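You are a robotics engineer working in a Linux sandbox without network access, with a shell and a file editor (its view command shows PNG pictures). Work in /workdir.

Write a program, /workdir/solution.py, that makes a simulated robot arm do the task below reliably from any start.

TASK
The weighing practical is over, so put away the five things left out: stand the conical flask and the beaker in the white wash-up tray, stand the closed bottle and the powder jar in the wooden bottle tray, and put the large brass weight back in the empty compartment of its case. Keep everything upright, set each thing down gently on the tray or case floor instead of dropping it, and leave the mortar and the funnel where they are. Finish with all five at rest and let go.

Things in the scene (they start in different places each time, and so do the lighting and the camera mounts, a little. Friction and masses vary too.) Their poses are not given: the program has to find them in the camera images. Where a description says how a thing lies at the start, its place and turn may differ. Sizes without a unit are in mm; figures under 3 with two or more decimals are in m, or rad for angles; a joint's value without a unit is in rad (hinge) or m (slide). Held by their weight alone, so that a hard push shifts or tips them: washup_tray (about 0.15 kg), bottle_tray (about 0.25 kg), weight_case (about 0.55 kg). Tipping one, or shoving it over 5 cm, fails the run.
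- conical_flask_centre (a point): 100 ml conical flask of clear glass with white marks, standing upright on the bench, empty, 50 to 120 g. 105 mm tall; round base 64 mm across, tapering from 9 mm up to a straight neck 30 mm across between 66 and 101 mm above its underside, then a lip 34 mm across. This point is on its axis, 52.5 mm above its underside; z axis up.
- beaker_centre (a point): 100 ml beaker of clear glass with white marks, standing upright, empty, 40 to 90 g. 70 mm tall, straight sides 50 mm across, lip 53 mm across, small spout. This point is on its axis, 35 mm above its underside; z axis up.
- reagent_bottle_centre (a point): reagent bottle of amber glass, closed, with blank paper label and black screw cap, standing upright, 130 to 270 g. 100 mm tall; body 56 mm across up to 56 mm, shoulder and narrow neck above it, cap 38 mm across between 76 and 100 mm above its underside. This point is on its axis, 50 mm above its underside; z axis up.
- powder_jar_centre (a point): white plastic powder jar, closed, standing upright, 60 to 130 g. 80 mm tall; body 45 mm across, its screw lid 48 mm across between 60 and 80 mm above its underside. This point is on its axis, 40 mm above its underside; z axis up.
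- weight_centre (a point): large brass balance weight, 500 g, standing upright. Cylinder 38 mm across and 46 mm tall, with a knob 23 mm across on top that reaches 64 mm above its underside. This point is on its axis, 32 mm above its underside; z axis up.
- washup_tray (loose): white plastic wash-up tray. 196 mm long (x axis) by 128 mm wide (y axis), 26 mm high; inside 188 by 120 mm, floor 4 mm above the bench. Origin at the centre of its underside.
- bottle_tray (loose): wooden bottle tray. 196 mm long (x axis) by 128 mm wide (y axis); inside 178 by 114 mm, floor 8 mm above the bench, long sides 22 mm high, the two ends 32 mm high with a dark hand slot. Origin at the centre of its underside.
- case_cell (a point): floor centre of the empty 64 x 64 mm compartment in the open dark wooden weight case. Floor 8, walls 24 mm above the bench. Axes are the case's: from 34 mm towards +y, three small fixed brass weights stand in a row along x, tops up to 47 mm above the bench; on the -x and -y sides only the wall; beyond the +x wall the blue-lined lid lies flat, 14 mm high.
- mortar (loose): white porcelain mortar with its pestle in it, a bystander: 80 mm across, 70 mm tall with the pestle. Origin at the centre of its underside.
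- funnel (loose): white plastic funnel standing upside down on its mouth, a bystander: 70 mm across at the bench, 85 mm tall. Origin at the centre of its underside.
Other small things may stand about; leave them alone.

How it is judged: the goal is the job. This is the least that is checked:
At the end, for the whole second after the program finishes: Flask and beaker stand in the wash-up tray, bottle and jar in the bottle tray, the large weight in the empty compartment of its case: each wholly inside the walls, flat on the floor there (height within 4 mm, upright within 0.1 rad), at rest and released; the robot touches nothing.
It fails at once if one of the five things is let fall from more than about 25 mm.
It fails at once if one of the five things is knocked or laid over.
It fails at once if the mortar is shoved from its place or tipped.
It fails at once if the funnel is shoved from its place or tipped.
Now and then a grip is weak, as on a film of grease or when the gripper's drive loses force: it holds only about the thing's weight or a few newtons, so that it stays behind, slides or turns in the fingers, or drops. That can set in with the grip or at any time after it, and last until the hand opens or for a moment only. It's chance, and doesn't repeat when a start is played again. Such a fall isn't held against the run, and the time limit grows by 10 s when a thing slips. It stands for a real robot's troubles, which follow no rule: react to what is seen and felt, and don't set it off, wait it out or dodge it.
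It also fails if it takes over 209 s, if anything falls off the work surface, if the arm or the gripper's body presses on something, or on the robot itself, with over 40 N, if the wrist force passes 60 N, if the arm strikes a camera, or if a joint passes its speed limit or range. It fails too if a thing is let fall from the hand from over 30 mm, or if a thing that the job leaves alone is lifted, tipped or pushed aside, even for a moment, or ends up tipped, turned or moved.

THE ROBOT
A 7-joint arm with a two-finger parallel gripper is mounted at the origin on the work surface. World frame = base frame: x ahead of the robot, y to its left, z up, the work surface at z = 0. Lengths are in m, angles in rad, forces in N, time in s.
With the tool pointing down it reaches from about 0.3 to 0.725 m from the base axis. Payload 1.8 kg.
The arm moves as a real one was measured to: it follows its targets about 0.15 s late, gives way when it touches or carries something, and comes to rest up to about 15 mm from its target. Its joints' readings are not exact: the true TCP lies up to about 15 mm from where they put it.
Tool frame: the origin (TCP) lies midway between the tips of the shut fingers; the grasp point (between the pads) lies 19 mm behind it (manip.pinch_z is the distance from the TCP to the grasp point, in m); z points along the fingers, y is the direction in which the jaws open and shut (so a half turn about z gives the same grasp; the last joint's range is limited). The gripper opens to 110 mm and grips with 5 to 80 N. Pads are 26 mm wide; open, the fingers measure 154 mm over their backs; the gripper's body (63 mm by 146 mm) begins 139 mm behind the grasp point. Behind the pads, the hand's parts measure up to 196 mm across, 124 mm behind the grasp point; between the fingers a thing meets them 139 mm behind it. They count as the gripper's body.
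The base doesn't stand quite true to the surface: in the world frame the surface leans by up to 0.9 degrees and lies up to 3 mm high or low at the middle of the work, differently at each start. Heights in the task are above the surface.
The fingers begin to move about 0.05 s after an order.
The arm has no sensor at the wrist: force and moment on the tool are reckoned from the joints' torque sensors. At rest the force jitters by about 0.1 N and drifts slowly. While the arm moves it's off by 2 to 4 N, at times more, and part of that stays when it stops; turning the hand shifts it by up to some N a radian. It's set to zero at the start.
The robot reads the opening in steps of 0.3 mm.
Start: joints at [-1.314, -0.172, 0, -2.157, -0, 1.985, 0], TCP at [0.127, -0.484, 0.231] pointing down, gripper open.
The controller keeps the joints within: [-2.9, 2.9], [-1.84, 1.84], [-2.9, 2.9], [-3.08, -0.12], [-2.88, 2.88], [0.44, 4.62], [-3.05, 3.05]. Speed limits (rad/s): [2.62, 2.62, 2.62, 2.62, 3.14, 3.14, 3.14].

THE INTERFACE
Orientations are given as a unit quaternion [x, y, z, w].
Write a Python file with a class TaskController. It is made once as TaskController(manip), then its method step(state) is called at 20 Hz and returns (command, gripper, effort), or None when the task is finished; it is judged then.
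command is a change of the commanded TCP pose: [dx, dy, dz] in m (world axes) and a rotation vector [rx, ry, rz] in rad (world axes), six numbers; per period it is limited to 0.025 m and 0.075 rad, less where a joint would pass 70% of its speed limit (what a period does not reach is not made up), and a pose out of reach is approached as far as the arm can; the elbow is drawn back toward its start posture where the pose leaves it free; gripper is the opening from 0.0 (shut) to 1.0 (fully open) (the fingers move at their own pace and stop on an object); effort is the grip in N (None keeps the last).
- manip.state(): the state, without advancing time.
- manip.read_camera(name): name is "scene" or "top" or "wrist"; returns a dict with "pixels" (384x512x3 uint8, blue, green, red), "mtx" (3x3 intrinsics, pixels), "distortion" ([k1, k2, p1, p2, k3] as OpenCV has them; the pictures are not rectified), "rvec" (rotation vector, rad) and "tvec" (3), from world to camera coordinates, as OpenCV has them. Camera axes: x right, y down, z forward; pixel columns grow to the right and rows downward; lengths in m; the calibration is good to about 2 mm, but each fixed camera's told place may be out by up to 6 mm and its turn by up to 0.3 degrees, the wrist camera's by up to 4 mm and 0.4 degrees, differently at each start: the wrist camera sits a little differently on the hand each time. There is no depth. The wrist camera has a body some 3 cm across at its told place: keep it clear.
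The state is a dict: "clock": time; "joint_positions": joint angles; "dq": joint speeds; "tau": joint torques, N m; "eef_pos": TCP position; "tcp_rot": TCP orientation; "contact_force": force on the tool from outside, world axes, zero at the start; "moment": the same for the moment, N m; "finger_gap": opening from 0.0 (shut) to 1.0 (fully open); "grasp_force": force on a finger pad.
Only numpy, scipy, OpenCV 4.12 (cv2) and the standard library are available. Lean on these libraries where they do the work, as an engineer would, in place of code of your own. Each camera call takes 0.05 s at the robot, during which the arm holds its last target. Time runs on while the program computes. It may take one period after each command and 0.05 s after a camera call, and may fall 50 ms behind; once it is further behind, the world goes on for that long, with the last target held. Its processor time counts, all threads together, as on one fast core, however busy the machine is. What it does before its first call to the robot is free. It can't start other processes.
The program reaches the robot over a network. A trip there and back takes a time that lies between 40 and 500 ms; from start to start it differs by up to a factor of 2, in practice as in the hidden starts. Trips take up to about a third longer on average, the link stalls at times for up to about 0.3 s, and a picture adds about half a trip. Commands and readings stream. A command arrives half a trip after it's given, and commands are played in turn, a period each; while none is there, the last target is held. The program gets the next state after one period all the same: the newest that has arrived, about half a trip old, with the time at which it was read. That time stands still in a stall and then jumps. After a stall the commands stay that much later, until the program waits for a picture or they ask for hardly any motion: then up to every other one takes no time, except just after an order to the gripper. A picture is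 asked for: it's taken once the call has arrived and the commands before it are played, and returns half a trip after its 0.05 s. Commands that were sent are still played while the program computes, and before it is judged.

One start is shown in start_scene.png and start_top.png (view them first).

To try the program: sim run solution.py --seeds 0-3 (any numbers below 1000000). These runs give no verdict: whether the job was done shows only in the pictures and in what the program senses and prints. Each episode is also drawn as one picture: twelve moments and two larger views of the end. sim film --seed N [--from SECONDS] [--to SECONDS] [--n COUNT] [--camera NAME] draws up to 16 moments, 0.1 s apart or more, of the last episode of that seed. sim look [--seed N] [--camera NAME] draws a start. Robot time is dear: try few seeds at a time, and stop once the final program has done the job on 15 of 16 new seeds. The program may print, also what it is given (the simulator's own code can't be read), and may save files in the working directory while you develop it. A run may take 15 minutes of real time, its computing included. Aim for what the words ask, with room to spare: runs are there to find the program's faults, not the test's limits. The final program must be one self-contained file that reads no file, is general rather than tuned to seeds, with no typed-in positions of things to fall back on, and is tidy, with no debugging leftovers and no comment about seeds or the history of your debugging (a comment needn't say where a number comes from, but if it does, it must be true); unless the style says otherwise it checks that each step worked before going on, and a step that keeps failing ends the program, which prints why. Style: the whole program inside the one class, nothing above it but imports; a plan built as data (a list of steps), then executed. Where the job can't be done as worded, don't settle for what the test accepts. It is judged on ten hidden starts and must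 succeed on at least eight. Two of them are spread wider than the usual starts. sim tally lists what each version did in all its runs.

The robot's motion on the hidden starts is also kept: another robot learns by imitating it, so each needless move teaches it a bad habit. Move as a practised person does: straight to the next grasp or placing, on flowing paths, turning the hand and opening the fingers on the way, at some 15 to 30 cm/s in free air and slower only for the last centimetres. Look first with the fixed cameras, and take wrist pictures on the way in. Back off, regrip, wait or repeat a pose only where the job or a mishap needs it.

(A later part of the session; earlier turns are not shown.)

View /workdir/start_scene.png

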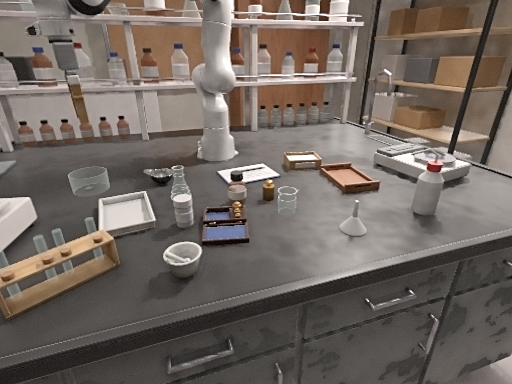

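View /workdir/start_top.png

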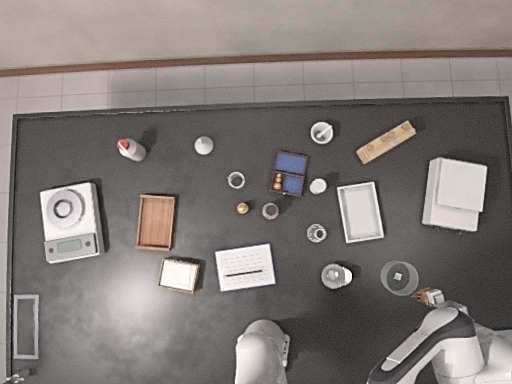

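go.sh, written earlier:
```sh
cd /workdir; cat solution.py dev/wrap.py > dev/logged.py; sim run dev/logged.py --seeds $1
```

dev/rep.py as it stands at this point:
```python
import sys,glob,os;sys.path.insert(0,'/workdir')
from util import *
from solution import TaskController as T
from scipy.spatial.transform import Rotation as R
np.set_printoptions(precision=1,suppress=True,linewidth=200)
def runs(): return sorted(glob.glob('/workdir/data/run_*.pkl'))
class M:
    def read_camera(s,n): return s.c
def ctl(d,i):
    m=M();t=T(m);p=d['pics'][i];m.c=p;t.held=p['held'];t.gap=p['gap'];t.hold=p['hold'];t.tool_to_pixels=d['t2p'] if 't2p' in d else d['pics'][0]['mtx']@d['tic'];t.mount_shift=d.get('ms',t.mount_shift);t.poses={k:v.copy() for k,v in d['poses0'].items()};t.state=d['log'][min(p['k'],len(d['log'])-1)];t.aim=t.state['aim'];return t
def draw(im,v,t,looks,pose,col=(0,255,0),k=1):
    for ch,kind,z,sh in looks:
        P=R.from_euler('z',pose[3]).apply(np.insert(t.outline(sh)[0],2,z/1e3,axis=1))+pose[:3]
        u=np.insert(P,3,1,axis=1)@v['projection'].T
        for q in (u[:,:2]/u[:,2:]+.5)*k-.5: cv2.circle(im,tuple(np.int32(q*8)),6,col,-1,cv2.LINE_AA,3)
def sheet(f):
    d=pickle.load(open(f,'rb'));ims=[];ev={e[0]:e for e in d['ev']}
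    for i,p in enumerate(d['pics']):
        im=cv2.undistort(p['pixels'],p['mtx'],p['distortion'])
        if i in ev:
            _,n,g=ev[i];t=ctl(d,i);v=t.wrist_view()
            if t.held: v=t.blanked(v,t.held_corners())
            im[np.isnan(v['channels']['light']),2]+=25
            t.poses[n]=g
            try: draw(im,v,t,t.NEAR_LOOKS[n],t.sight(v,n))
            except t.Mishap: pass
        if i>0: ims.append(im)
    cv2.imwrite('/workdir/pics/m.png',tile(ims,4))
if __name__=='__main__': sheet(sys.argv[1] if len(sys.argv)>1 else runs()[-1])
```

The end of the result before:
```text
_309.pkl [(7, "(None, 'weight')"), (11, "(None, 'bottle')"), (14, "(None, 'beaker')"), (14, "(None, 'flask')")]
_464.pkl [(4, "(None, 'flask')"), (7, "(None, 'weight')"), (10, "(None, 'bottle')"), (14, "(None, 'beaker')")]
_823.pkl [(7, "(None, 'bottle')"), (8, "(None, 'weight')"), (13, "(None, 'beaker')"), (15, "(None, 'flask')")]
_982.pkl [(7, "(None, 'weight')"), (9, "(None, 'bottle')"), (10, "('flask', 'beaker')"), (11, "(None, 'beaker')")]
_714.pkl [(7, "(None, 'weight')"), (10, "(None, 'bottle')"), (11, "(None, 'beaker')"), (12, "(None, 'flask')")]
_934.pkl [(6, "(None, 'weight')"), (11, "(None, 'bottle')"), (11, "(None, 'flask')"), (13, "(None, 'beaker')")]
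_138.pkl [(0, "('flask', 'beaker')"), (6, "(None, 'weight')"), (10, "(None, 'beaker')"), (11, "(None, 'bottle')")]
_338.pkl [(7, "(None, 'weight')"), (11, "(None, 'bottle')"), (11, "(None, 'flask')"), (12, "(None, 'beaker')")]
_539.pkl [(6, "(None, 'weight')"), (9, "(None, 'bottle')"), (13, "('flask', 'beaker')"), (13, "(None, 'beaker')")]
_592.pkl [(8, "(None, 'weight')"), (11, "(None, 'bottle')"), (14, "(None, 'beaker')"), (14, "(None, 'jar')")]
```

```bash
cd /workdir; cat > dev/ends.py <<'E'
import sys,glob,cv2,numpy as np,os
a=[]
for s in sys.argv[1:]:
    im=cv2.imread(max(glob.glob(f'/workdir/pics/film_*_{s}.png'),key=os.path.getmtime));w=im[675:1125,130:530];t=cv2.resize(im[790:1020,690:1090],None,fx=450/230,fy=450/230,interpolation=cv2.INTER_CUBIC)
    x=np.hstack([w,t]).copy();cv2.putText(x,s,(5,25),0,.9,(0,255,255),2);a.append(x)
cv2.imwrite('/workdir/pics/m.png',np.vstack([np.hstack(a[i:i+2]) for i in range(0,len(a),2)]))
E
sim run solution.py --seeds 200-207 | grep -v drawn; python3 dev/ends.py $(seq 200 207)
```

View /workdir/pics/m.png

```text
seed 200: ran (47.92 s, 0.66 s of it while the program computed)
  peaks (forces smoothed over 0.04 s; joint_speed as a share of its limit): {'wrist_N': 15.58, 'joint_speed': 0.33}
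  printed:
    place beaker failed at 5.6 s: the grip has weakened to 3 N
    All five things are put away.
seed 201: ran (44.05 s, 0.68 s of it while the program computed)
  peaks (forces smoothed over 0.04 s; joint_speed as a share of its limit): {'wrist_N': 13.16, 'joint_speed': 0.39}
  printed:
    All five things are put away.
seed 202: ran (39.83 s, 0.78 s of it while the program computed)
  peaks (forces smoothed over 0.04 s; joint_speed as a share of its limit): {'wrist_N': 12.3, 'joint_speed': 0.39}
  printed:
    All five things are put away.
seed 203: ran (52.77 s, 0.67 s of it while the program computed)
  peaks (forces smoothed over 0.04 s; joint_speed as a share of its limit): {'wrist_N': 14.57, 'joint_speed': 0.41}
  printed:
    place beaker failed at 32.2 s: the grip has weakened to 8 N
    All five things are put away.
seed 204: ran (56.08 s, 0.78 s of it while the program computed)
  peaks (forces smoothed over 0.04 s; joint_speed as a share of its limit): {'wrist_N': 18.97, 'joint_speed': 0.4}
  printed:
    place beaker failed at 25.3 s: the grip has weakened to 1 N
    All five things are put away.
seed 205: ran (51.16 s, 1.43 s of it while the program computed)
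  peaks (forces smoothed over 0.04 s; joint_speed as a share of its limit): {'wrist_N': 16.31, 'joint_speed': 0.4}
  printed:
    place beaker failed at 31.9 s: the grip has weakened to 12 N
    All five things are put away.
seed 206: ran (41.76 s, 0.73 s of it while the program computed)
  peaks (forces smoothed over 0.04 s; joint_speed as a share of its limit): {'wrist_N': 12.69, 'joint_speed': 0.47}
  printed:
    All five things are put away.
seed 207: ran (53.73 s, 0.89 s of it while the program computed)
  peaks (forces smoothed over 0.04 s; joint_speed as a share of its limit): {'wrist_N': 19.3, 'joint_speed': 0.42}
  printed:
    place beaker failed at 14.6 s: the grip has weakened to 8 N
    All five things are put away.
8 run
```

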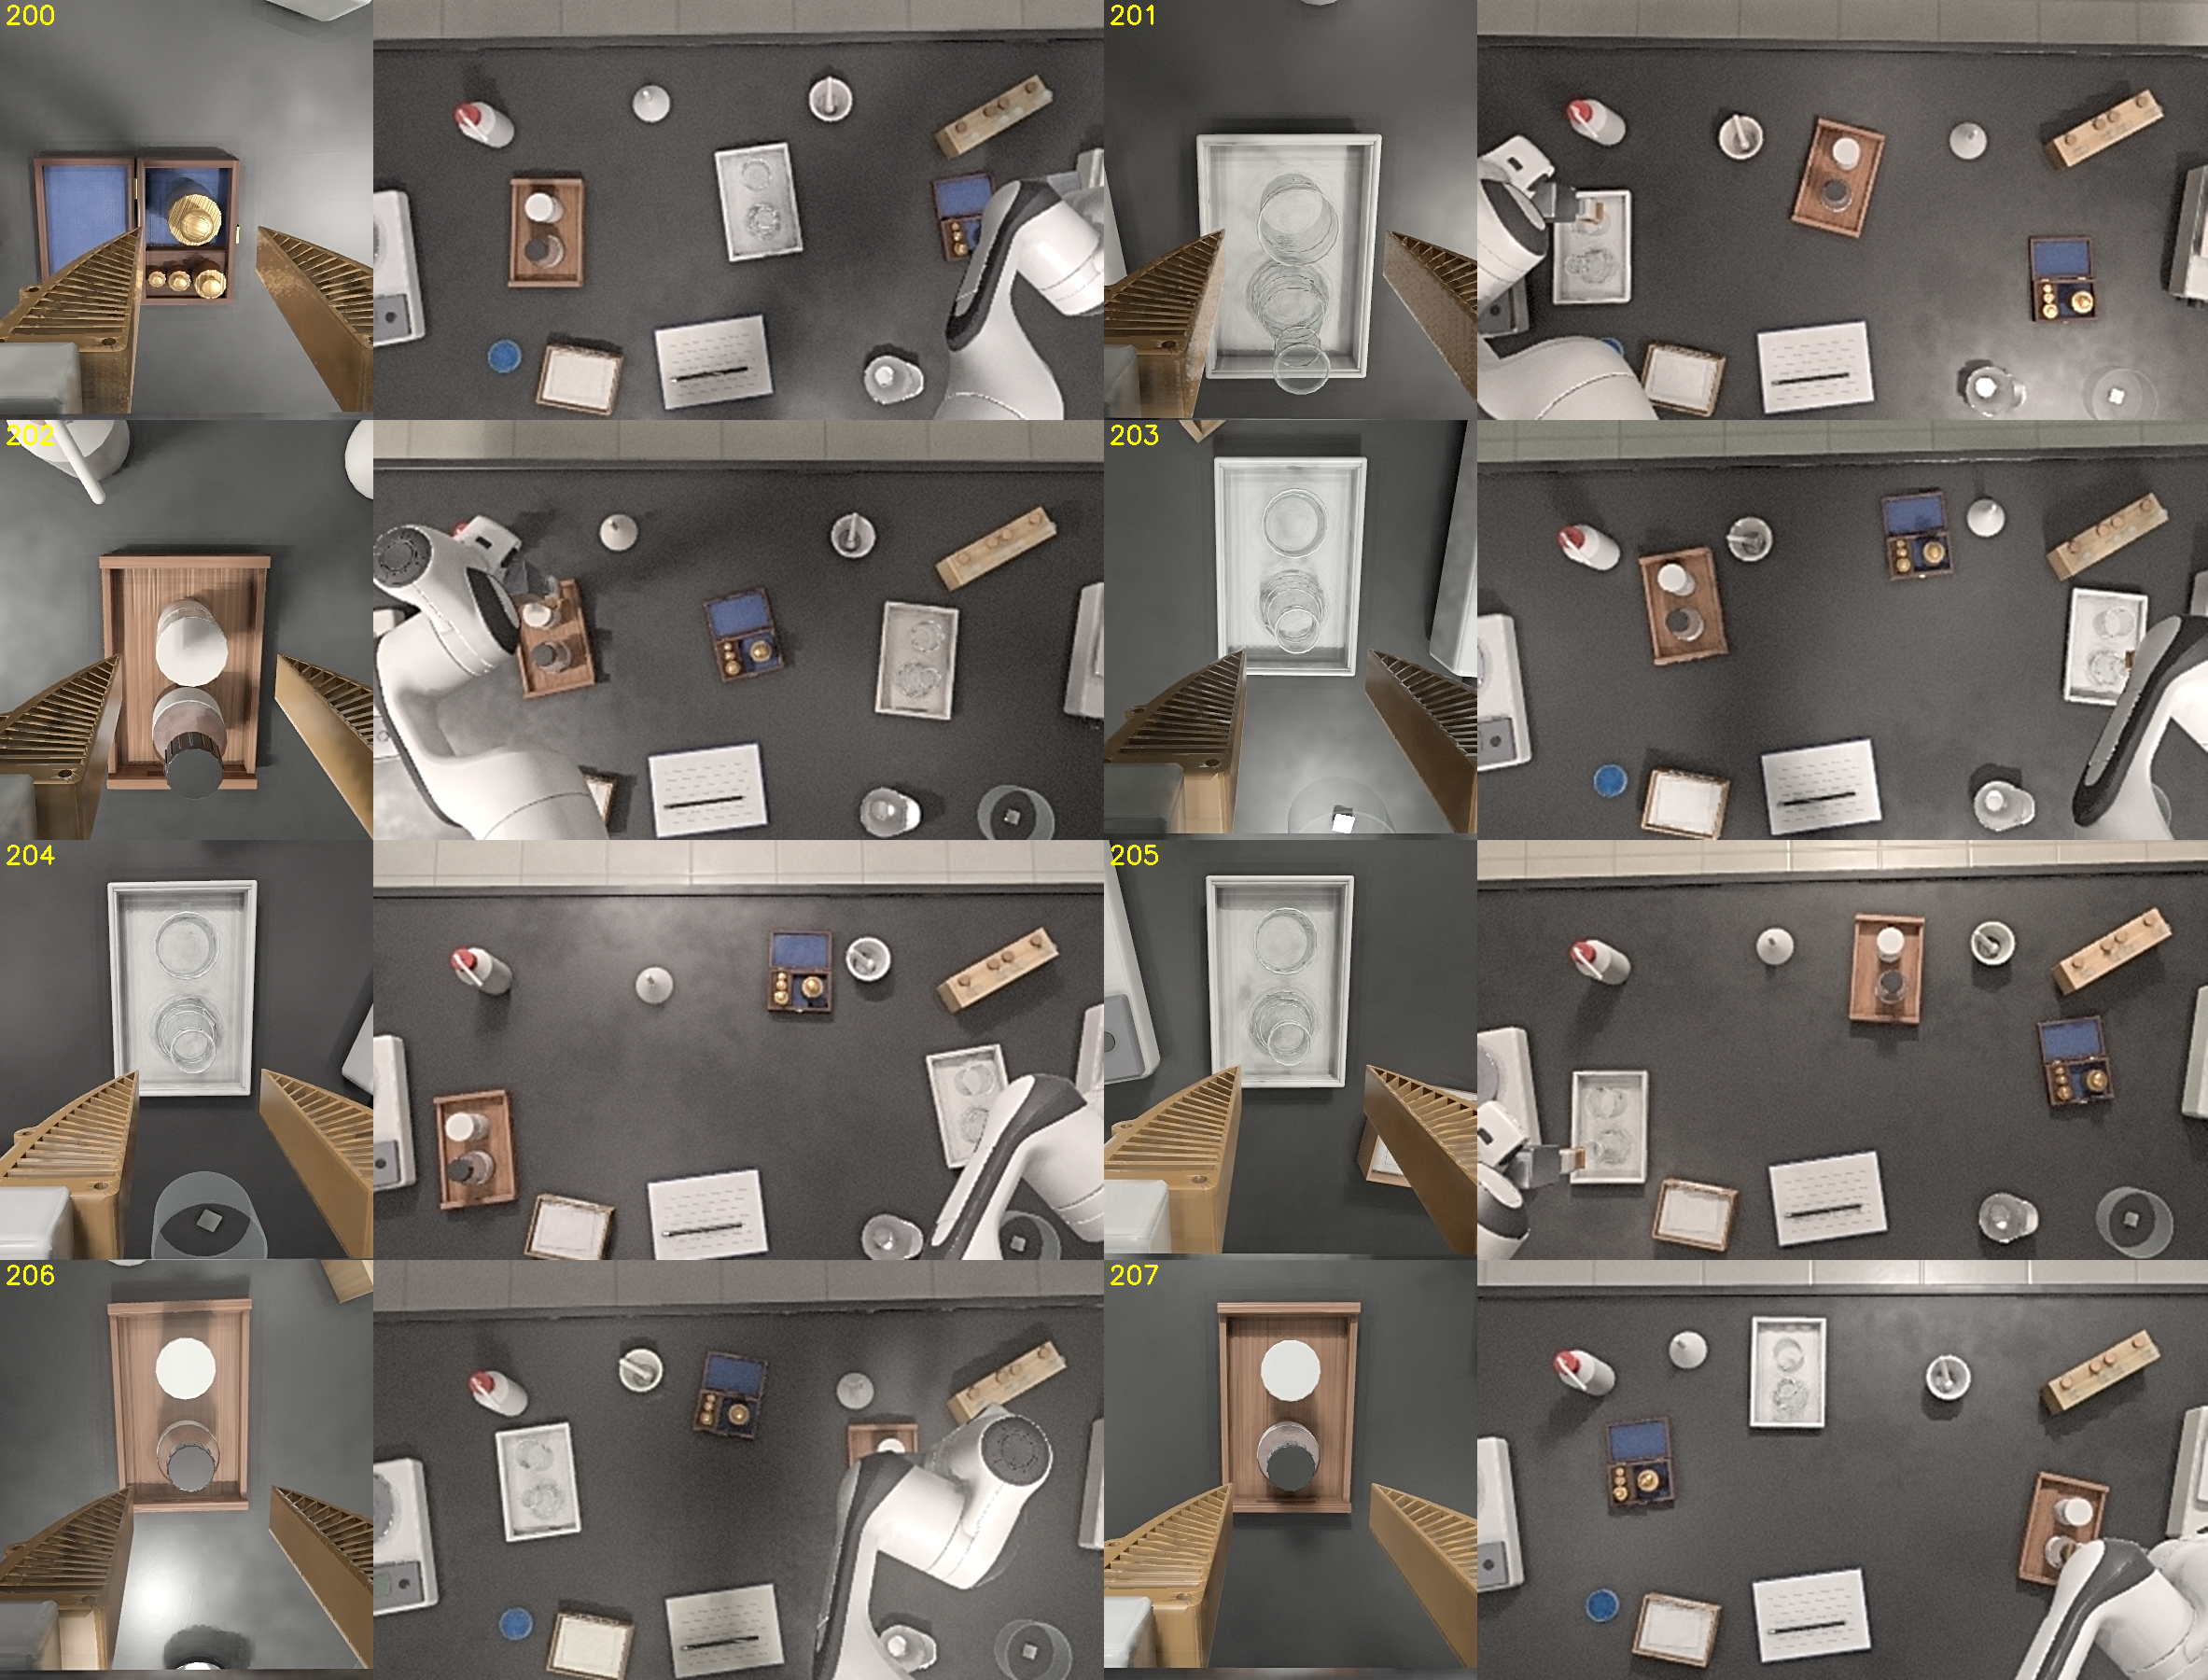

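```bash
cd /workdir; bash dev/go.sh 200,203,207 2>&1 | grep -E "seed|beaker|failed|pkl|usage|error"; cd dev; python3 -c "
from rep import *
for f in runs()[-3:]:
  L=pickle.load(open(f,'rb'))['log'];k=[i for i,l in enumerate(L) if l['held']=='beaker'][0]
  print(f[-8:],np.array([l['grasp_force'] for l in L[k-5:k+45]]),np.array([l['finger_gap']*110 for l in L[k-5:k+45]]),np.array([l['eef_pos'][2]*1e3 for l in L[k-5:k+45]]),sep='\n')
"
```

```text
seed 200: ran (42.63 s, 0.77 s of it while the program computed)
    /workdir/data/run_225000_253.pkl
      3.5 beaker [ 470.5 -224.5    0. ] d [ 6.5 -5.5  0. ] sc 0.61 | settle 1 [-4.4  0.6  6.7] gap 47.9 F 35
seed 203: ran (46.87 s, 0.76 s of it while the program computed)
    /workdir/data/run_225000_339.pkl
     29.0 beaker [559.3  67.8  -5.5] d [-5.7 -1.7 -3. ] sc 0.55 | settle 3 [-3.9 -2.  -0.2] gap 47.6 F 35
seed 207: ran (47.71 s, 0.72 s of it while the program computed)
    /workdir/data/run_225000_585.pkl
     12.4 beaker [530.  -39.9   4.5] d [-7.   3.6  1. ] sc 0.60 | settle 3 [-3.4 -2.  -2. ] gap 47.9 F 36
seed 200 drawn, picture: /workdir/pics/film_57_200.png
seed 203 drawn, picture: /workdir/pics/film_57_203.png
seed 207 drawn, picture: /workdir/pics/film_57_207.png
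_253.pkl
[ 0.   0.   0.   0.   0.  34.7 34.6 34.6 34.6 34.6 34.6 34.6 34.7 34.7 34.7 34.7 34.7 34.7 34.7 34.7 34.7 34.6 34.6 34.6 34.6 34.6 34.6 34.6 34.6 34.6 34.6 34.6 34.6 34.6 34.7 34.7 34.7 34.7 34.7
 34.7 34.7 34.7 34.7 34.7 34.7 34.7 34.7 34.7 34.7 34.7]
[80.3 75.8 67.9 61.4 54.9 47.9 47.9 47.9 47.9 47.9 47.9 47.9 47.9 47.9 47.9 47.9 47.9 47.9 47.9 47.9 47.9 47.9 47.9 47.9 47.9 47.9 47.9 47.9 47.9 47.9 47.9 47.9 47.9 47.9 47.9 47.9 47.9 47.9 47.9
 47.9 47.9 47.9 47.9 47.9 47.9 47.9 47.9 47.9 47.9 47.9]
[33.3 33.3 33.2 33.2 33.1 33.1 33.1 33.1 33.1 33.1 33.1 33.1 33.2 33.5 34.3 36.4 40.7 44.4 48.8 60.7 70.5 76.9 80.3 85.8 91.  92.7 94.1 94.4 94.1 93.4 92.6 92.3 91.3 91.  88.6 88.7 88.7 88.8 88.8
 88.8 88.8 88.8 88.9 88.7 87.9 85.6 83.4 78.7 71.6 66. ]
_339.pkl
[ 0.  0.  0.  0.  0. 35. 35. 35. 35. 35. 35. 35. 35. 35. 35. 35. 35. 35. 35. 35. 35. 35. 35. 35. 35. 35. 35. 35. 35. 35. 35. 35. 35. 35. 35. 35. 35. 35. 35. 35. 35. 35. 35. 35. 35. 35. 35. 35. 35.
 35.]
[81.1 73.  65.9 59.2 52.1 47.6 47.6 47.6 47.6 47.6 47.6 47.6 47.6 47.6 47.6 47.6 47.6 47.6 47.6 47.6 47.6 47.6 47.6 47.6 47.6 47.6 47.6 47.6 47.6 47.6 47.6 47.6 47.6 47.6 47.6 47.6 47.6 47.6 47.6
 47.6 47.6 47.6 47.6 47.6 47.6 47.6 47.6 47.6 47.6 47.6]
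[ 28.6  28.6  28.6  28.6  28.6  28.7  28.7  28.7  28.7  28.7  28.7  28.7  28.7  28.7  28.9  29.5  31.9  35.4  41.7  51.7  59.9  66.5  74.3  86.2  93.5  97.8 102.8 106.7 110.6 114.9 119.7 124.1 130.7
 135.7 140.7 145.8 153.  160.5 163.8 168.8 170.8 171.3 171.3 168.9 167.9 166.  164.7 161.1 158.4 154.4]
_585.pkl
[ 0.   0.   0.   0.2  7.6 35.7 35.7 35.7 35.7 35.7 35.7 35.7 35.7 35.7 35.7 35.7 35.7 35.7 35.7 35.7 35.7 35.7 35.7 35.7 35.7 35.7 35.7 35.7 35.7 35.7 35.7 35.7 35.7 35.7 35.7 35.7 35.7 35.7 35.7
 35.7 35.7 35.7 35.7 35.7 35.7 35.7 35.7 35.7 35.7 35.7]
[78.6 73.  64.8 57.8 49.3 47.9 47.9 47.9 47.9 47.9 47.9 47.9 47.9 47.9 47.9 47.9 47.9 47.9 47.9 47.9 47.9 47.9 47.9 47.9 47.9 47.9 47.9 47.9 47.9 47.9 47.9 47.9 47.9 47.9 47.9 47.9 47.9 47.9 47.9
 47.9 47.9 47.9 47.9 47.9 47.9 47.9 47.9 47.9 47.9 47.9]
[ 38.4  38.4  38.4  38.4  38.4  38.4  38.4  38.4  38.4  38.4  38.4  38.4  38.4  38.5  38.8  39.9  42.7  49.1  56.1  67.1  80.4  97.5 104.9 119.3 137.8 147.6 155.5 161.6 166.2 169.2 172.  174.3 176.5
 177.7 178.7 179.3 179.5 179.1 178.7 178.  177.3 177.1 176.6 175.9 174.3 171.8 165.8 161.  152.4 144.8]
```

```bash
cd /workdir; sim film --seed 204 --from 24.2 --to 27.2 --n 16 --camera wrist; sim film --seed 205 --from 30.6 --to 33.6 --n 16 --camera wrist; ls -t pics | head -3; python3 -c "
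import cv2,glob,os,numpy as np
f=sorted(glob.glob('pics/*.png'),key=os.path.getmtime)[-2:];a=[cv2.imread(x) for x in f];print([x.shape for x in a]);cv2.imwrite('pics/m.png',np.vstack(a))"
```

View /workdir/pics/m.png

```text
picture: /workdir/pics/part_0_204.png
picture: /workdir/pics/part_1_205.png
part_1_205.png
part_0_204.png
film_57_207.png
[(900, 1200, 3), (900, 1200, 3)]
```

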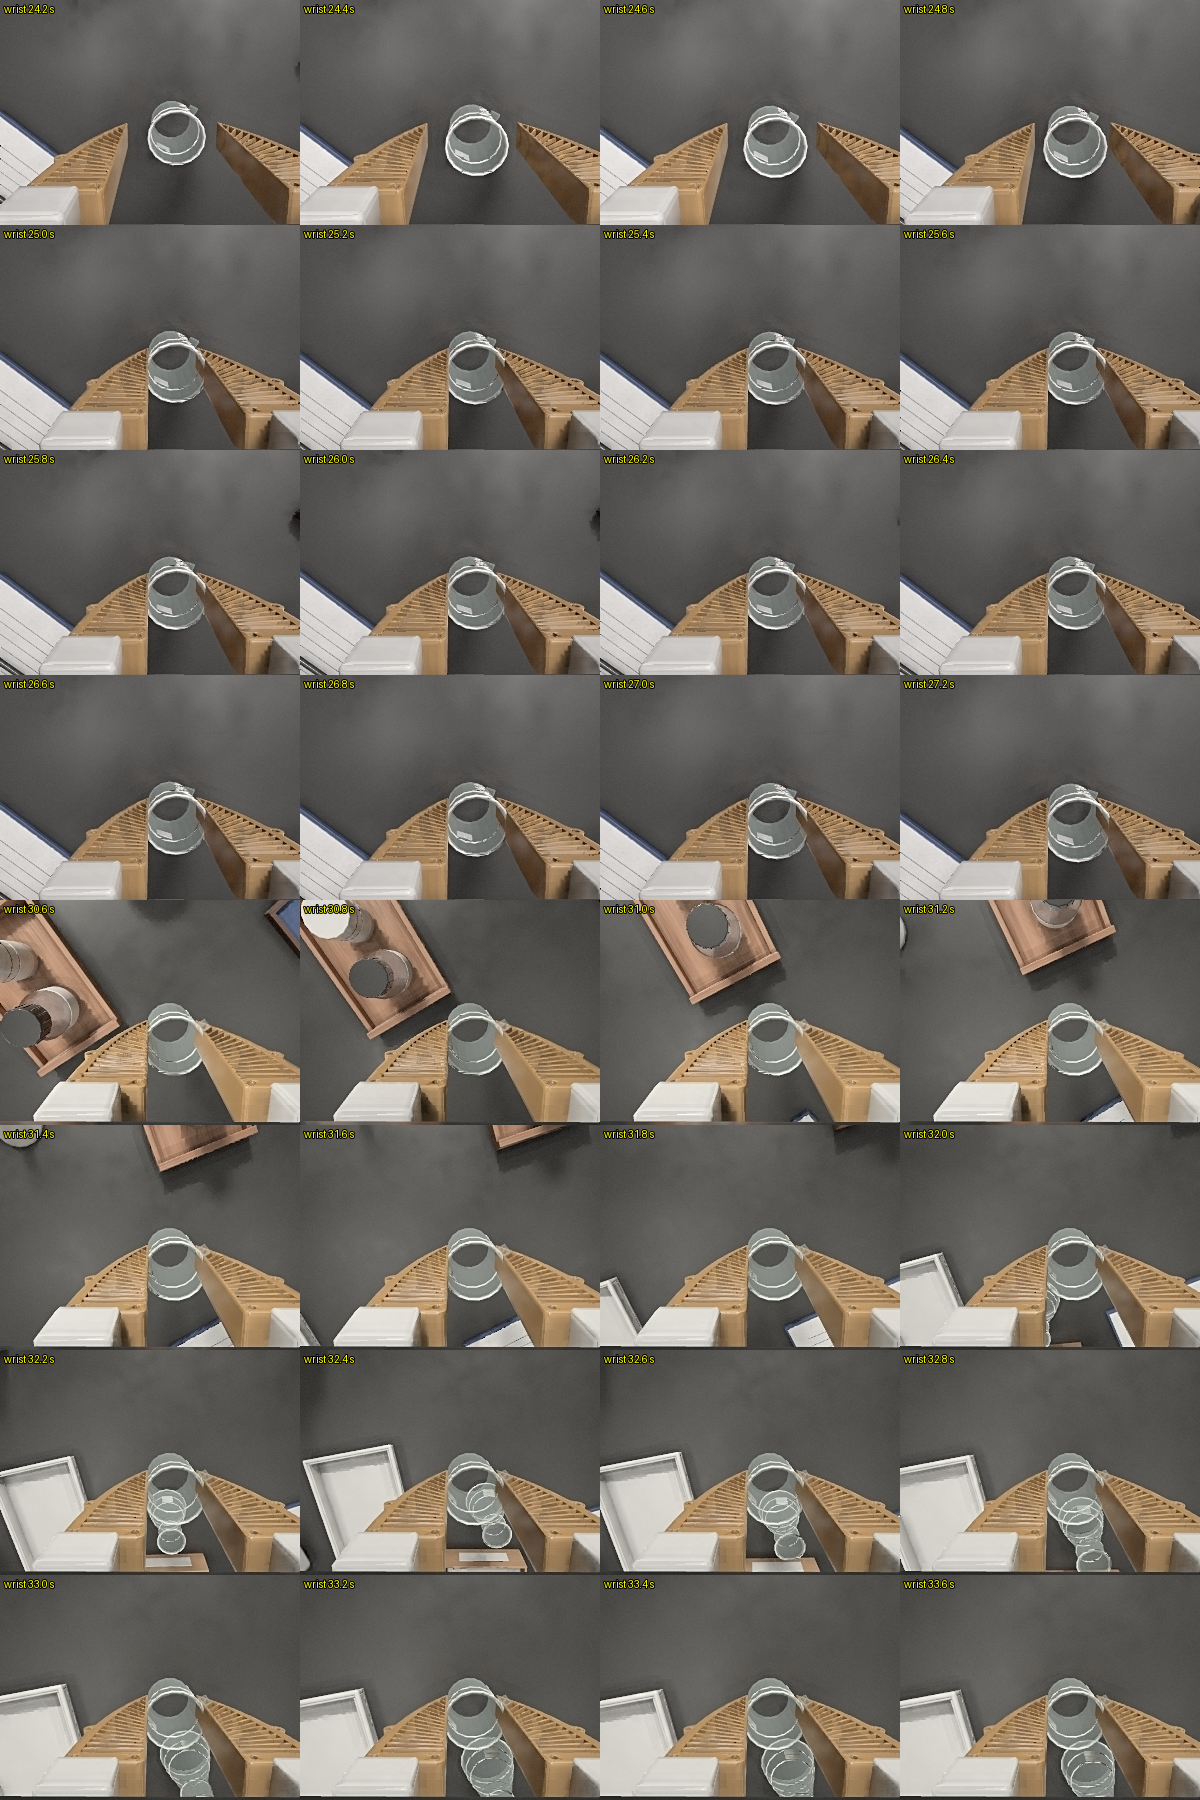

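```bash
cd /workdir; sim run solution.py --seeds 208-215 | grep -v drawn; python3 dev/ends.py $(seq 208 215)
```

View /workdir/pics/m.png

```text
seed 208: ran (43.53 s, 0.62 s of it while the program computed)
  peaks (forces smoothed over 0.04 s; joint_speed as a share of its limit): {'wrist_N': 17.01, 'joint_speed': 0.4}
  printed:
    All five things are put away.
seed 209: ran (53.05 s, 0.88 s of it while the program computed)
  peaks (forces smoothed over 0.04 s; joint_speed as a share of its limit): {'wrist_N': 12.29, 'joint_speed': 0.39}
  printed:
    place weight failed at 13.8 s: it slipped out of the fingers
    place flask failed at 26.5 s: the grip has weakened to 6 N
    All five things are put away.
seed 210: ran (55.77 s, 0.6 s of it while the program computed)
  peaks (forces smoothed over 0.04 s; joint_speed as a share of its limit): {'wrist_N': 15.95, 'joint_speed': 0.45}
  printed:
    place flask failed at 5.1 s: the grip has weakened to 16 N
    place flask failed at 10.2 s: the grip has weakened to 13 N
    All five things are put away.
seed 211: ran (42.3 s, 0.62 s of it while the program computed)
  peaks (forces smoothed over 0.04 s; joint_speed as a share of its limit): {'wrist_N': 14.76, 'joint_speed': 0.45}
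  printed:
    All five things are put away.
seed 212: ran (46.76 s, 0.97 s of it while the program computed)
  peaks (forces smoothed over 0.04 s; joint_speed as a share of its limit): {'wrist_N': 15.83, 'joint_speed': 0.38}
  printed:
    All five things are put away.
seed 213: ran (46.17 s, 0.77 s of it while the program computed)
  peaks (forces smoothed over 0.04 s; joint_speed as a share of its limit): {'wrist_N': 16.39, 'joint_speed': 0.37}
  printed:
    All five things are put away.
seed 214: ran (41.89 s, 0.72 s of it while the program computed)
  peaks (forces smoothed over 0.04 s; joint_speed as a share of its limit): {'wrist_N': 14.88, 'joint_speed': 0.44}
  printed:
    All five things are put away.
seed 215: ran (53.69 s, 0.99 s of it while the program computed)
  peaks (forces smoothed over 0.04 s; joint_speed as a share of its limit): {'wrist_N': 13.43, 'joint_speed': 0.43}
  printed:
    place beaker failed at 15.5 s: the grip has weakened to 4 N
    All five things are put away.
8 run
```

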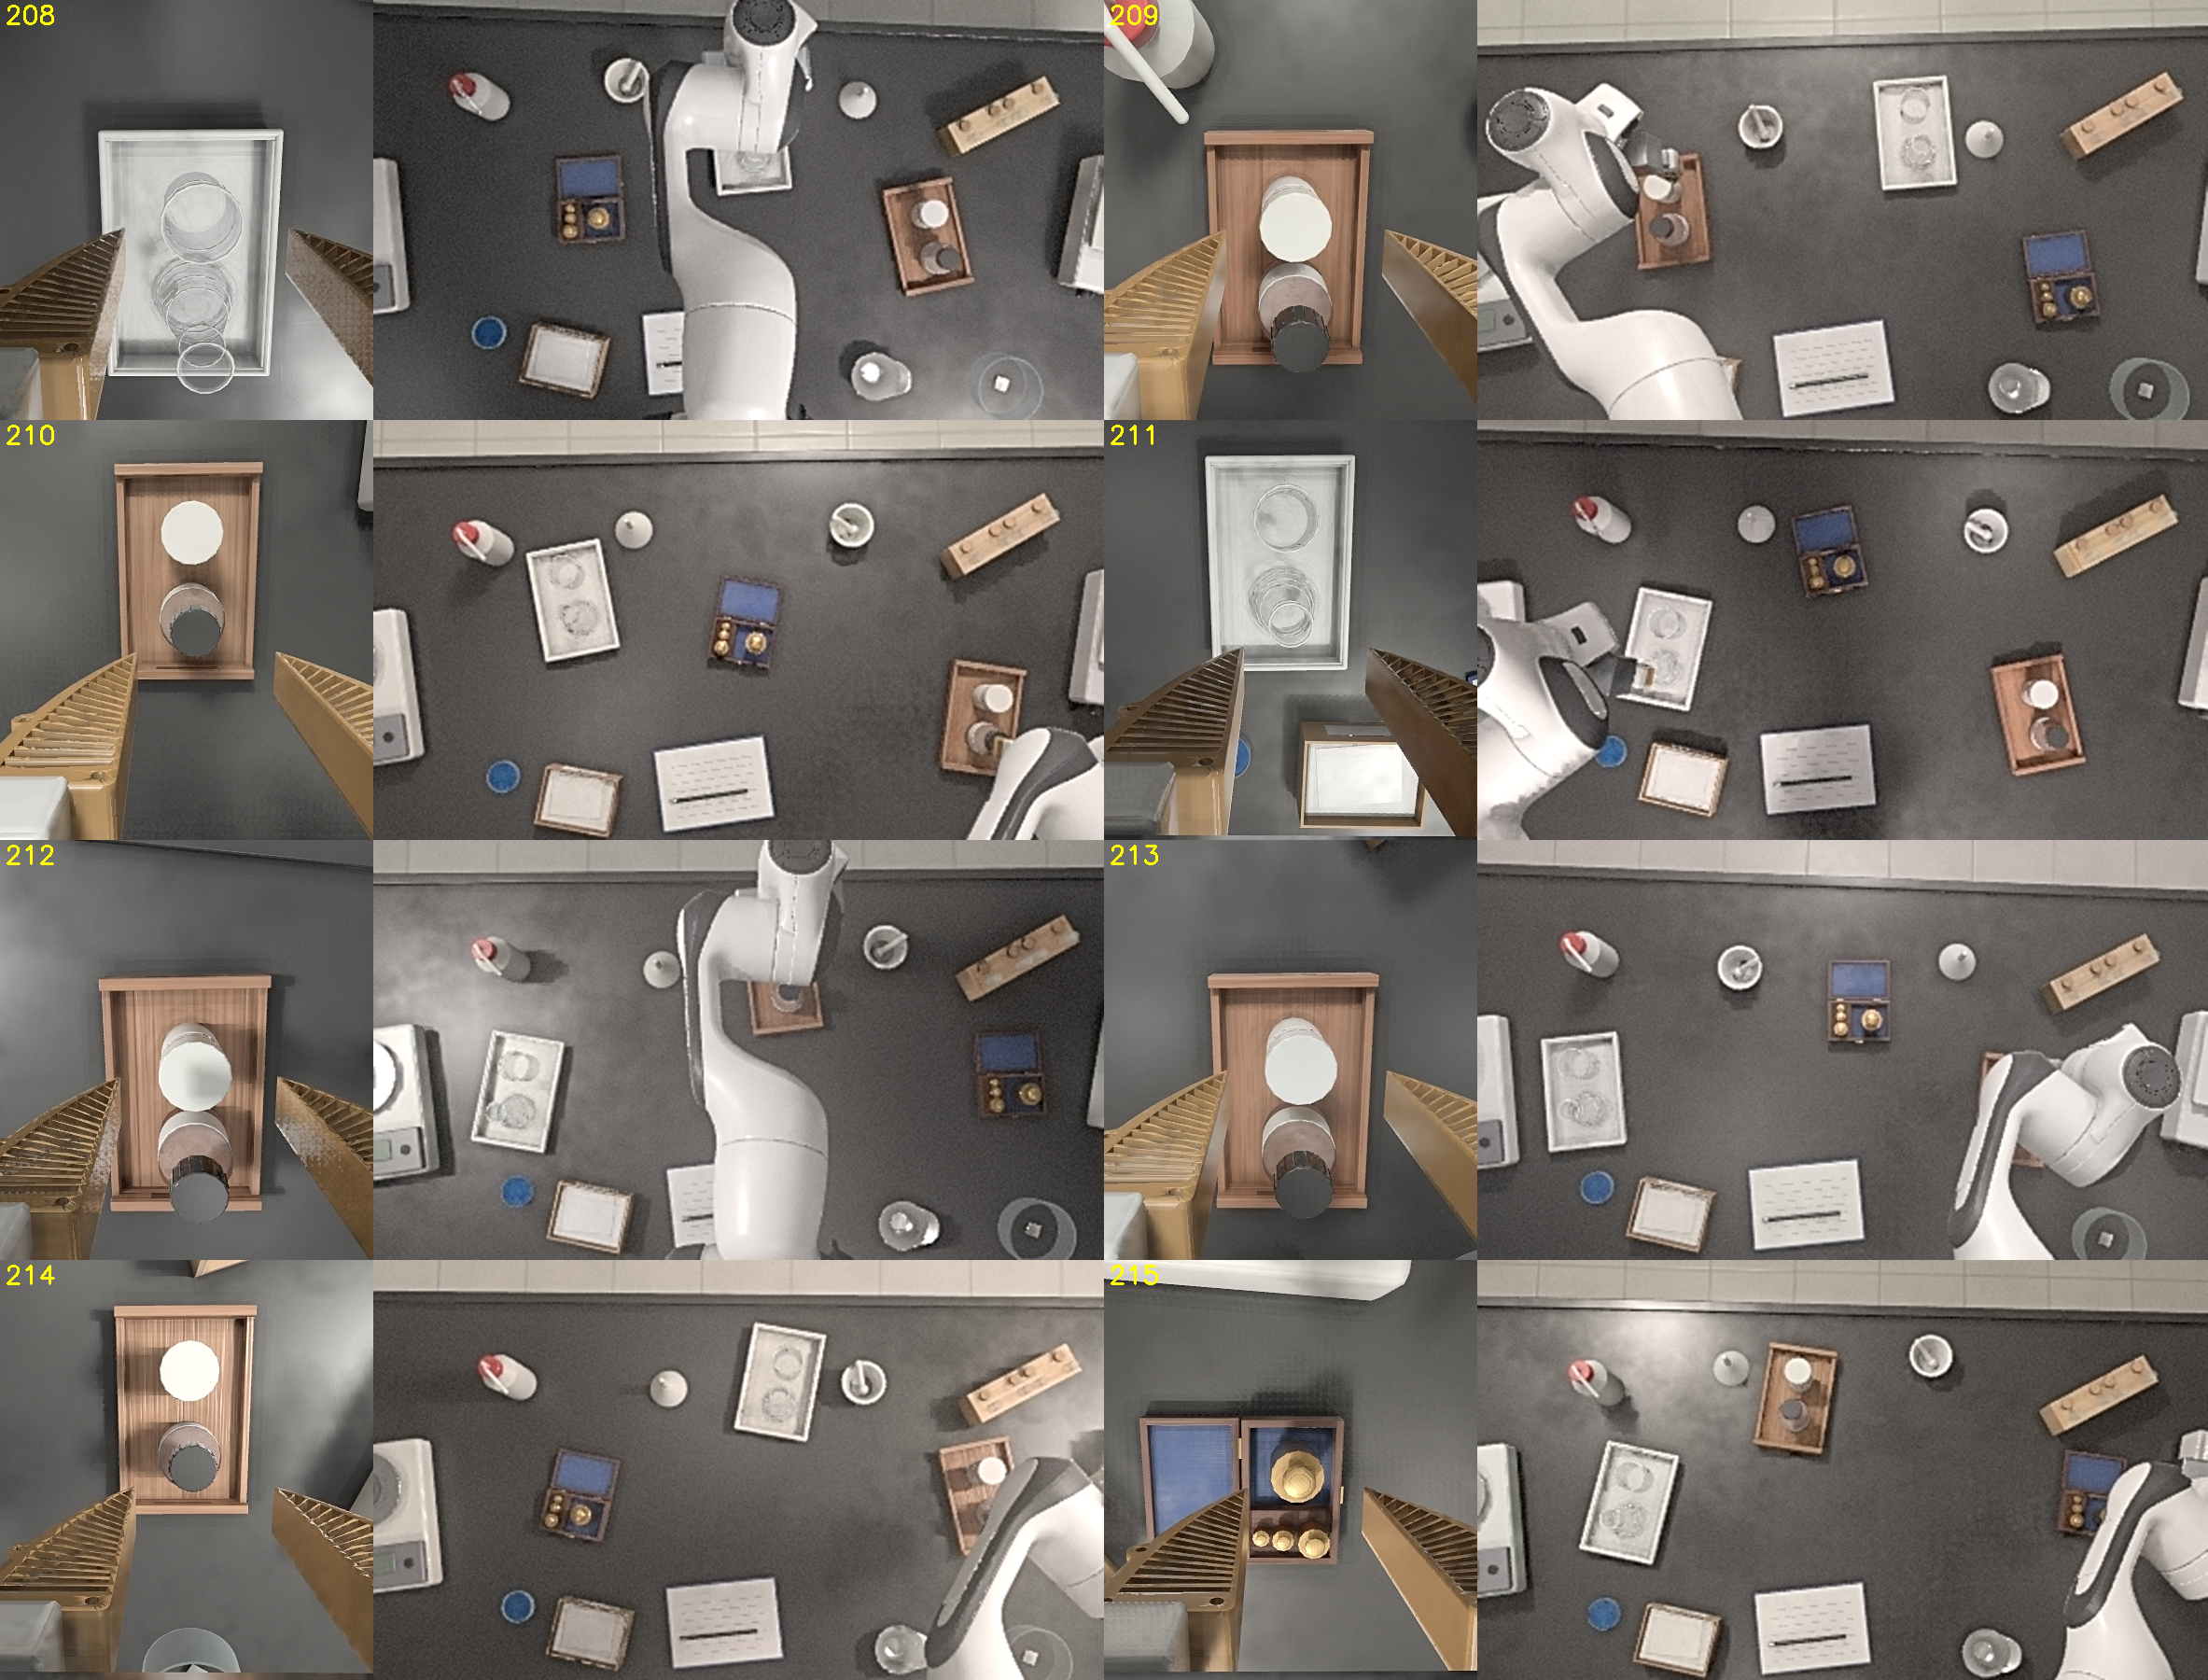

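```bash
cd /workdir; sim film --seed 209 --from 12.6 --to 15.6 --n 12 --camera wrist; sim tally; sed -n 1,135p solution.py; cp $(ls -t pics/part_*209.png | head -1) pics/m.png
```

View /workdir/pics/m.png

```text
picture: /workdir/pics/part_2_209.png
version 1, dev/cap.py: 2 runs, on seeds 0-1; peak wrist force 0 N, highest fall 0 mm, largest shift of a thing to be left alone 0 mm
version 2, dev/cap.py: 28 runs, on seeds 2-29; peak wrist force 0 N, highest fall 0 mm, largest shift of a thing to be left alone 0 mm
version 3, dev/tour.py: 1 runs, on seeds 0; peak wrist force 23 N, highest fall 0 mm, largest shift of a thing to be left alone 0 mm
version 4, dev/logged.py: 1 runs, on seeds 0; peak wrist force 18 N, highest fall 0 mm, largest shift of a thing to be left alone 0 mm
version 5, dev/logged.py: 4 runs, on seeds 1-4; peak wrist force 18 N, highest fall 0 mm, largest shift of a thing to be left alone 0 mm
version 6, dev/logged.py: 4 runs, on seeds 5-8; peak wrist force 17 N, highest fall 0 mm, largest shift of a thing to be left alone 0 mm
version 7, dev/faulty.py: 2 runs, on seeds 9-10; peak wrist force 19 N, highest fall 0 mm, largest shift of a thing to be left alone 0 mm
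version 8, dev/logged.py: 4 runs, on seeds 100-103; peak wrist force 16 N, highest fall 0 mm, largest shift of a thing to be left alone 0 mm
version 9, solution.py as it stands: 16 runs, on seeds 200-215; peak wrist force 19 N, highest fall 0 mm, largest shift of a thing to be left alone 0 mm
version 10, dev/logged.py: 3 runs, on seeds 200,203,207; peak wrist force 17 N, highest fall 0 mm, largest shift of a thing to be left alone 0 mm
import itertools

import cv2
import numpy as np
from scipy.spatial import ConvexHull, KDTree
from scipy.spatial.transform import Rotation


class TaskController:
    """Puts away the flask, beaker, bottle, jar and weight after a weighing practical.

    The top camera finds everything by its outlines, a list of pick and place steps is planned,
    and each step corrects its aim with one wrist picture and checks its result by feel.
    A pose is [x, y, z, yaw]; a thing's z is that of its underside. Outlines are in mm, the rest in SI units.
    """

    # slot: place along the container's x axis; width: across the part gripped; tcp: finger tips above the underside.
    THINGS = {
        "flask": dict(home="washup_tray", slot=-0.039, radius=0.032, height=0.105, width=0.030, tcp=0.075, kg=0.085),
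        "beaker": dict(home="washup_tray", slot=0.043, radius=0.027, height=0.070, width=0.050, tcp=0.038, kg=0.065),
        "bottle": dict(home="bottle_tray", slot=-0.037, radius=0.028, height=0.100, width=0.038, tcp=0.077, kg=0.2),
        "jar": dict(home="bottle_tray", slot=0.039, radius=0.024, height=0.080, width=0.048, tcp=0.050, kg=0.095),
        "weight": dict(home="case", slot=0.0, radius=0.019, height=0.064, width=0.038, tcp=0.025, kg=0.5),
    }
    # turn: the hand's yaw relative to the container; room: free play on each side of a thing standing in it.
    CONTAINERS = {
        "washup_tray": dict(floor=0.004, turn=0.0, room=0.018),
        "bottle_tray": dict(floor=0.008, turn=0.0, room=0.018),
        "case": dict(floor=0.008, turn=np.pi / 2, room=0.012),
    }

    # A shape is a circle's radius or a rectangle (x0, x1, y0, y1), cut down by a further "x" or "y" to the two
    # sides that face that way. Bodies are lists of (height, shape).
    TRAY = (-98, 98, -64, 64)
    BODIES = {
        "flask": [(10, 32), (40, 25), (105, 17)],
        "beaker": [(70, 28)],
        "bottle": [(65, 28), (100, 19)],
        "jar": [(80, 24)],
        "weight": [(46, 19), (64, 12)],
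        "mortar": [(70, 44)],
        "funnel": [(15, 35), (40, 20), (85, 6)],
        "washup_tray": [(26, TRAY)],
        "bottle_tray": [(32, TRAY)],
        "case": [(24, (-38, 38, -38, 78)), (14, (38, 116, -38, 78)), (47, (-32, 32, 38, 70))],
    }

    # Looks are lists of (channel, cue, height, shape); the cues are defined in CUES.
    # The survey searches in the order of FAR_LOOKS; NEAR_LOOKS are for the wrist camera.
    FAR_LOOKS = {
        "bottle_tray": [("red", "in", 24, TRAY)],
        "case": [("blue", "in", 12, (-32, 32, -32, 32)), ("blue", "in", 8, (46, 110, -32, 72)),
                 ("red", "in", 24, (-38, 38, -38, 78))],
        "washup_tray": [("light", "in", 26, (-99, 99, -65, 65)), ("light", "line", 26, (-96, 96, -62, 62))],
        "weight": [("gold", "in", 46, 19), ("light", "in", 46, 19)],
        "beaker": [("light", "line", 69.5, 26.3), ("light", "out", 69.5, 21.5), ("blue", "flat", 69.5, 21.5)],
        "mortar": [("light", "in", 42, 40), ("light", "line", 42, 37)],
        "jar": [("light", "in", 80, 24), ("light", "in", 70, 25), ("light", "flat", 80, 14)],
        "flask": [("light", "out", 104, 12.5), ("light", "in", 6, 34), ("light", "line", 104, 16.5),
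                  ("red", "flat", 104, 16.5)],
        "funnel": [("light", "in", 1, 35), ("light", "in", 1, 36), ("light", "flat", 8, 25)],
        "bottle": [("red", "in", 54, 28), ("red", "out", 100, 18), ("light", "out", 100, 19),
                   ("light", "in", 30, 29), ("light", "line", 50, 26), ("gold", "flat", 54, 28)],
    }
    NEAR_LOOKS = {
        "bottle_tray": [("red", "in", 22, (-89, 89, -64, 64, "y")), ("light", "edge", 22, (-89, 89, -64, 64, "y")),
                        ("red", "in", 32, (-98, 98, -64, 64, "x")), ("light", "edge", 32, (-98, 98, -64, 64, "x")),
                        ("light", "out", 22, (-89, 89, -57, 57, "y"))],
        "case": [("blue", "in", 14, (-32, 32, -32, 32)), ("blue", "in", 10, (46, 110, -32, 72)),
                 ("red", "in", 24, (-38.5, 38.5, -38.5, 78.5)), ("light", "edge", 24, (-38, 38, -38, 78))],
        "washup_tray": [("light", "in", 26, (-101.3, 101.3, -67.2, 67.2))],
        "weight": [("gold", "in", 46, 18.5), ("light", "in", 46, 18.5)],
        "beaker": [("light", "ridge", 70, 26.4), ("light", "ridge", 50, 24.4)],
        "jar": [("light", "in", 80, 23.9)],
        "flask": [("light", "ridge", z, r) for z, r in ((104, 16.8), (78, 15.6), (34, 23.6), (20, 27.6), (2, 31.6))],
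        "bottle": [("red", "in", 60, 28), ("red", "out", 84, 19.2), ("light", "mark", 50, 28.4),
                   ("light", "mark", 100, 18.8)],
        "flask on white": [("faint", "ridge", 104, 16.8), ("detail", "line", 104, 16.8)],
        "beaker on white": [("faint", "ridge", 70, 26.4), ("detail", "line", 70, 26.4), ("faint", "ridge", 50, 24.4)],
    }
    # Each cue compares a channel just inside a shape, on it and just outside it.
    CUES = {
        "in": lambda inner, on, outer: inner - outer,
        "out": lambda inner, on, outer: outer - inner,
        "edge": lambda inner, on, outer: abs(inner - outer),
        "flat": lambda inner, on, outer: -abs(inner - outer),
        "line": lambda inner, on, outer: on - np.maximum(inner, outer),
        "ridge": lambda inner, on, outer: (abs(2 * on - inner - outer) - abs(inner - outer)) / 2,
        "mark": lambda inner, on, outer: np.hypot(2 * on - inner - outer, inner - outer),
    }
    CONTRAST = {"light": 25, "faint": 4, "detail": 2, "red": 8, "gold": 20, "blue": 20}
    MIN_FAR_SCORE = 0.07
    USUAL_NEAR_SCORE = {"bottle_tray": 0.35, "case": 0.3, "washup_tray": 0.5, "weight": 0.57, "beaker": 0.5,
                        "jar": 0.77, "flask": 0.38, "bottle": 0.43, "flask on white": 0.33, "beaker on white": 0.27}
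    # Where the open fingers' front corners appear to the wrist camera, in the tool frame.
    FINGER_TIPS = np.array([[0.0102, -0.0588, 0, 1], [0.0102, 0.0588, 0, 1]])

    # Arm model, for cancelling joint friction: modified DH rows (a, d, sin alpha), stiffnesses, friction in N m.
    LINKS = [(0, 0.333, 0), (0, 0, -1), (0, 0.316, 1), (0.0825, 0, 1), (-0.0825, 0.384, -1), (0, 0, 1), (0.088, 0, 1)]
    FLANGE, TOOL = 0.107, 0.3483
    JOINT_STIFFNESS = np.diag([40.0, 30, 50, 25, 35, 25, 10])
    FLANGE_STIFFNESS = np.diag([750.0, 750, 750, 15, 15, 15])
    FRICTION = np.array([0.7, 1.1, 0.7, 1.0, 0.8, 0.85, 0.37])
    ELBOW_RETURN = 0.3

    PERIOD = 0.05
    FREE_SPEED, NEAR_SPEED, SLOW_SPEED, TOUCH_SPEED = 0.27, 0.17, 0.07, 0.025
    TURN_SPEED, ELBOW_SPEED = 1.0, 1.1
    EASY_REACH, FULL_REACH = 0.745, 0.78
    FULL_GAP = 0.110
    FINGER_ROOM = 0.02
    GRIP_FORCE, FIRM_FORCE = 35.0, 25.0
    HEADROOM = 0.03
    CLUTTER_HEIGHT = 0.08
    MAX_FAILURES = 5
    UP = np.array([0, 0, 1.0, 0])

    class Mishap(Exception):
        """A step did not work."""

    class Lost(Mishap):
        """Something is not where it was thought to be."""

    class WeakGrip(Mishap):
        """The fingers have lost force on the held thing."""

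    def __init__(self, manip):
        self.manip = manip
        self.state = None
        self.script = self.run()
        self.aim = None  # the pose the hand is meant to have
        self.sent = None  # position and rotation commanded so far
        self.rubbing = np.zeros(7)  # which way each joint last moved, -1 to 1
        self.gap = self.FULL_GAP
        self.held = None
```

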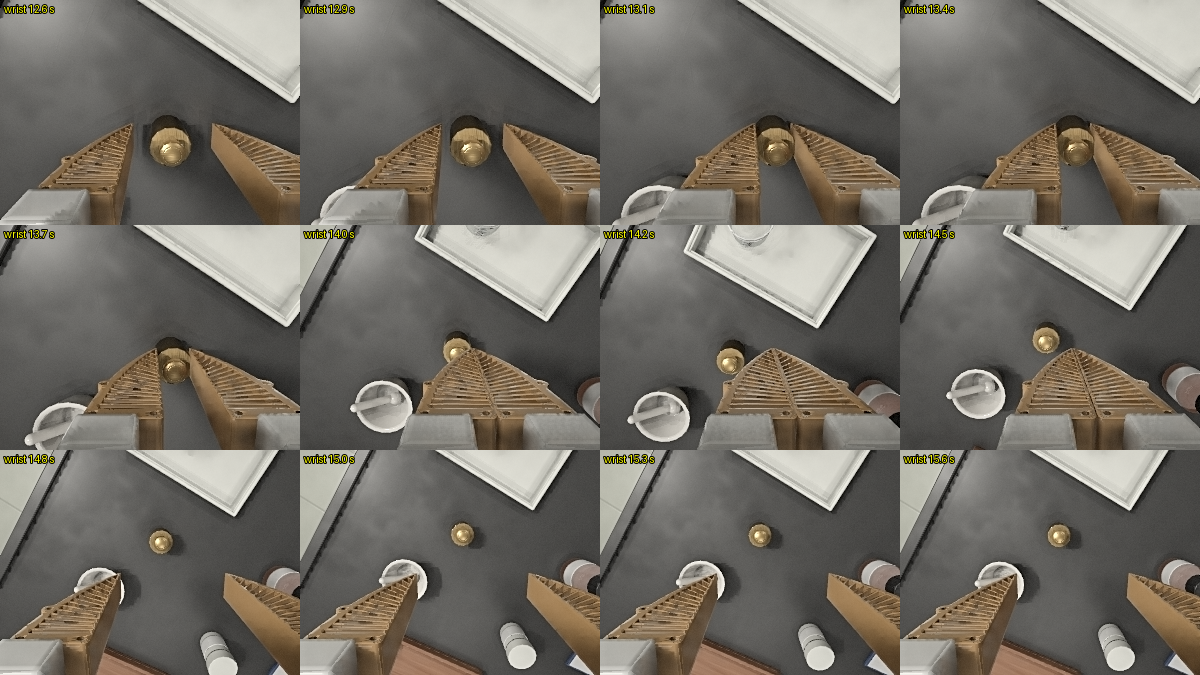

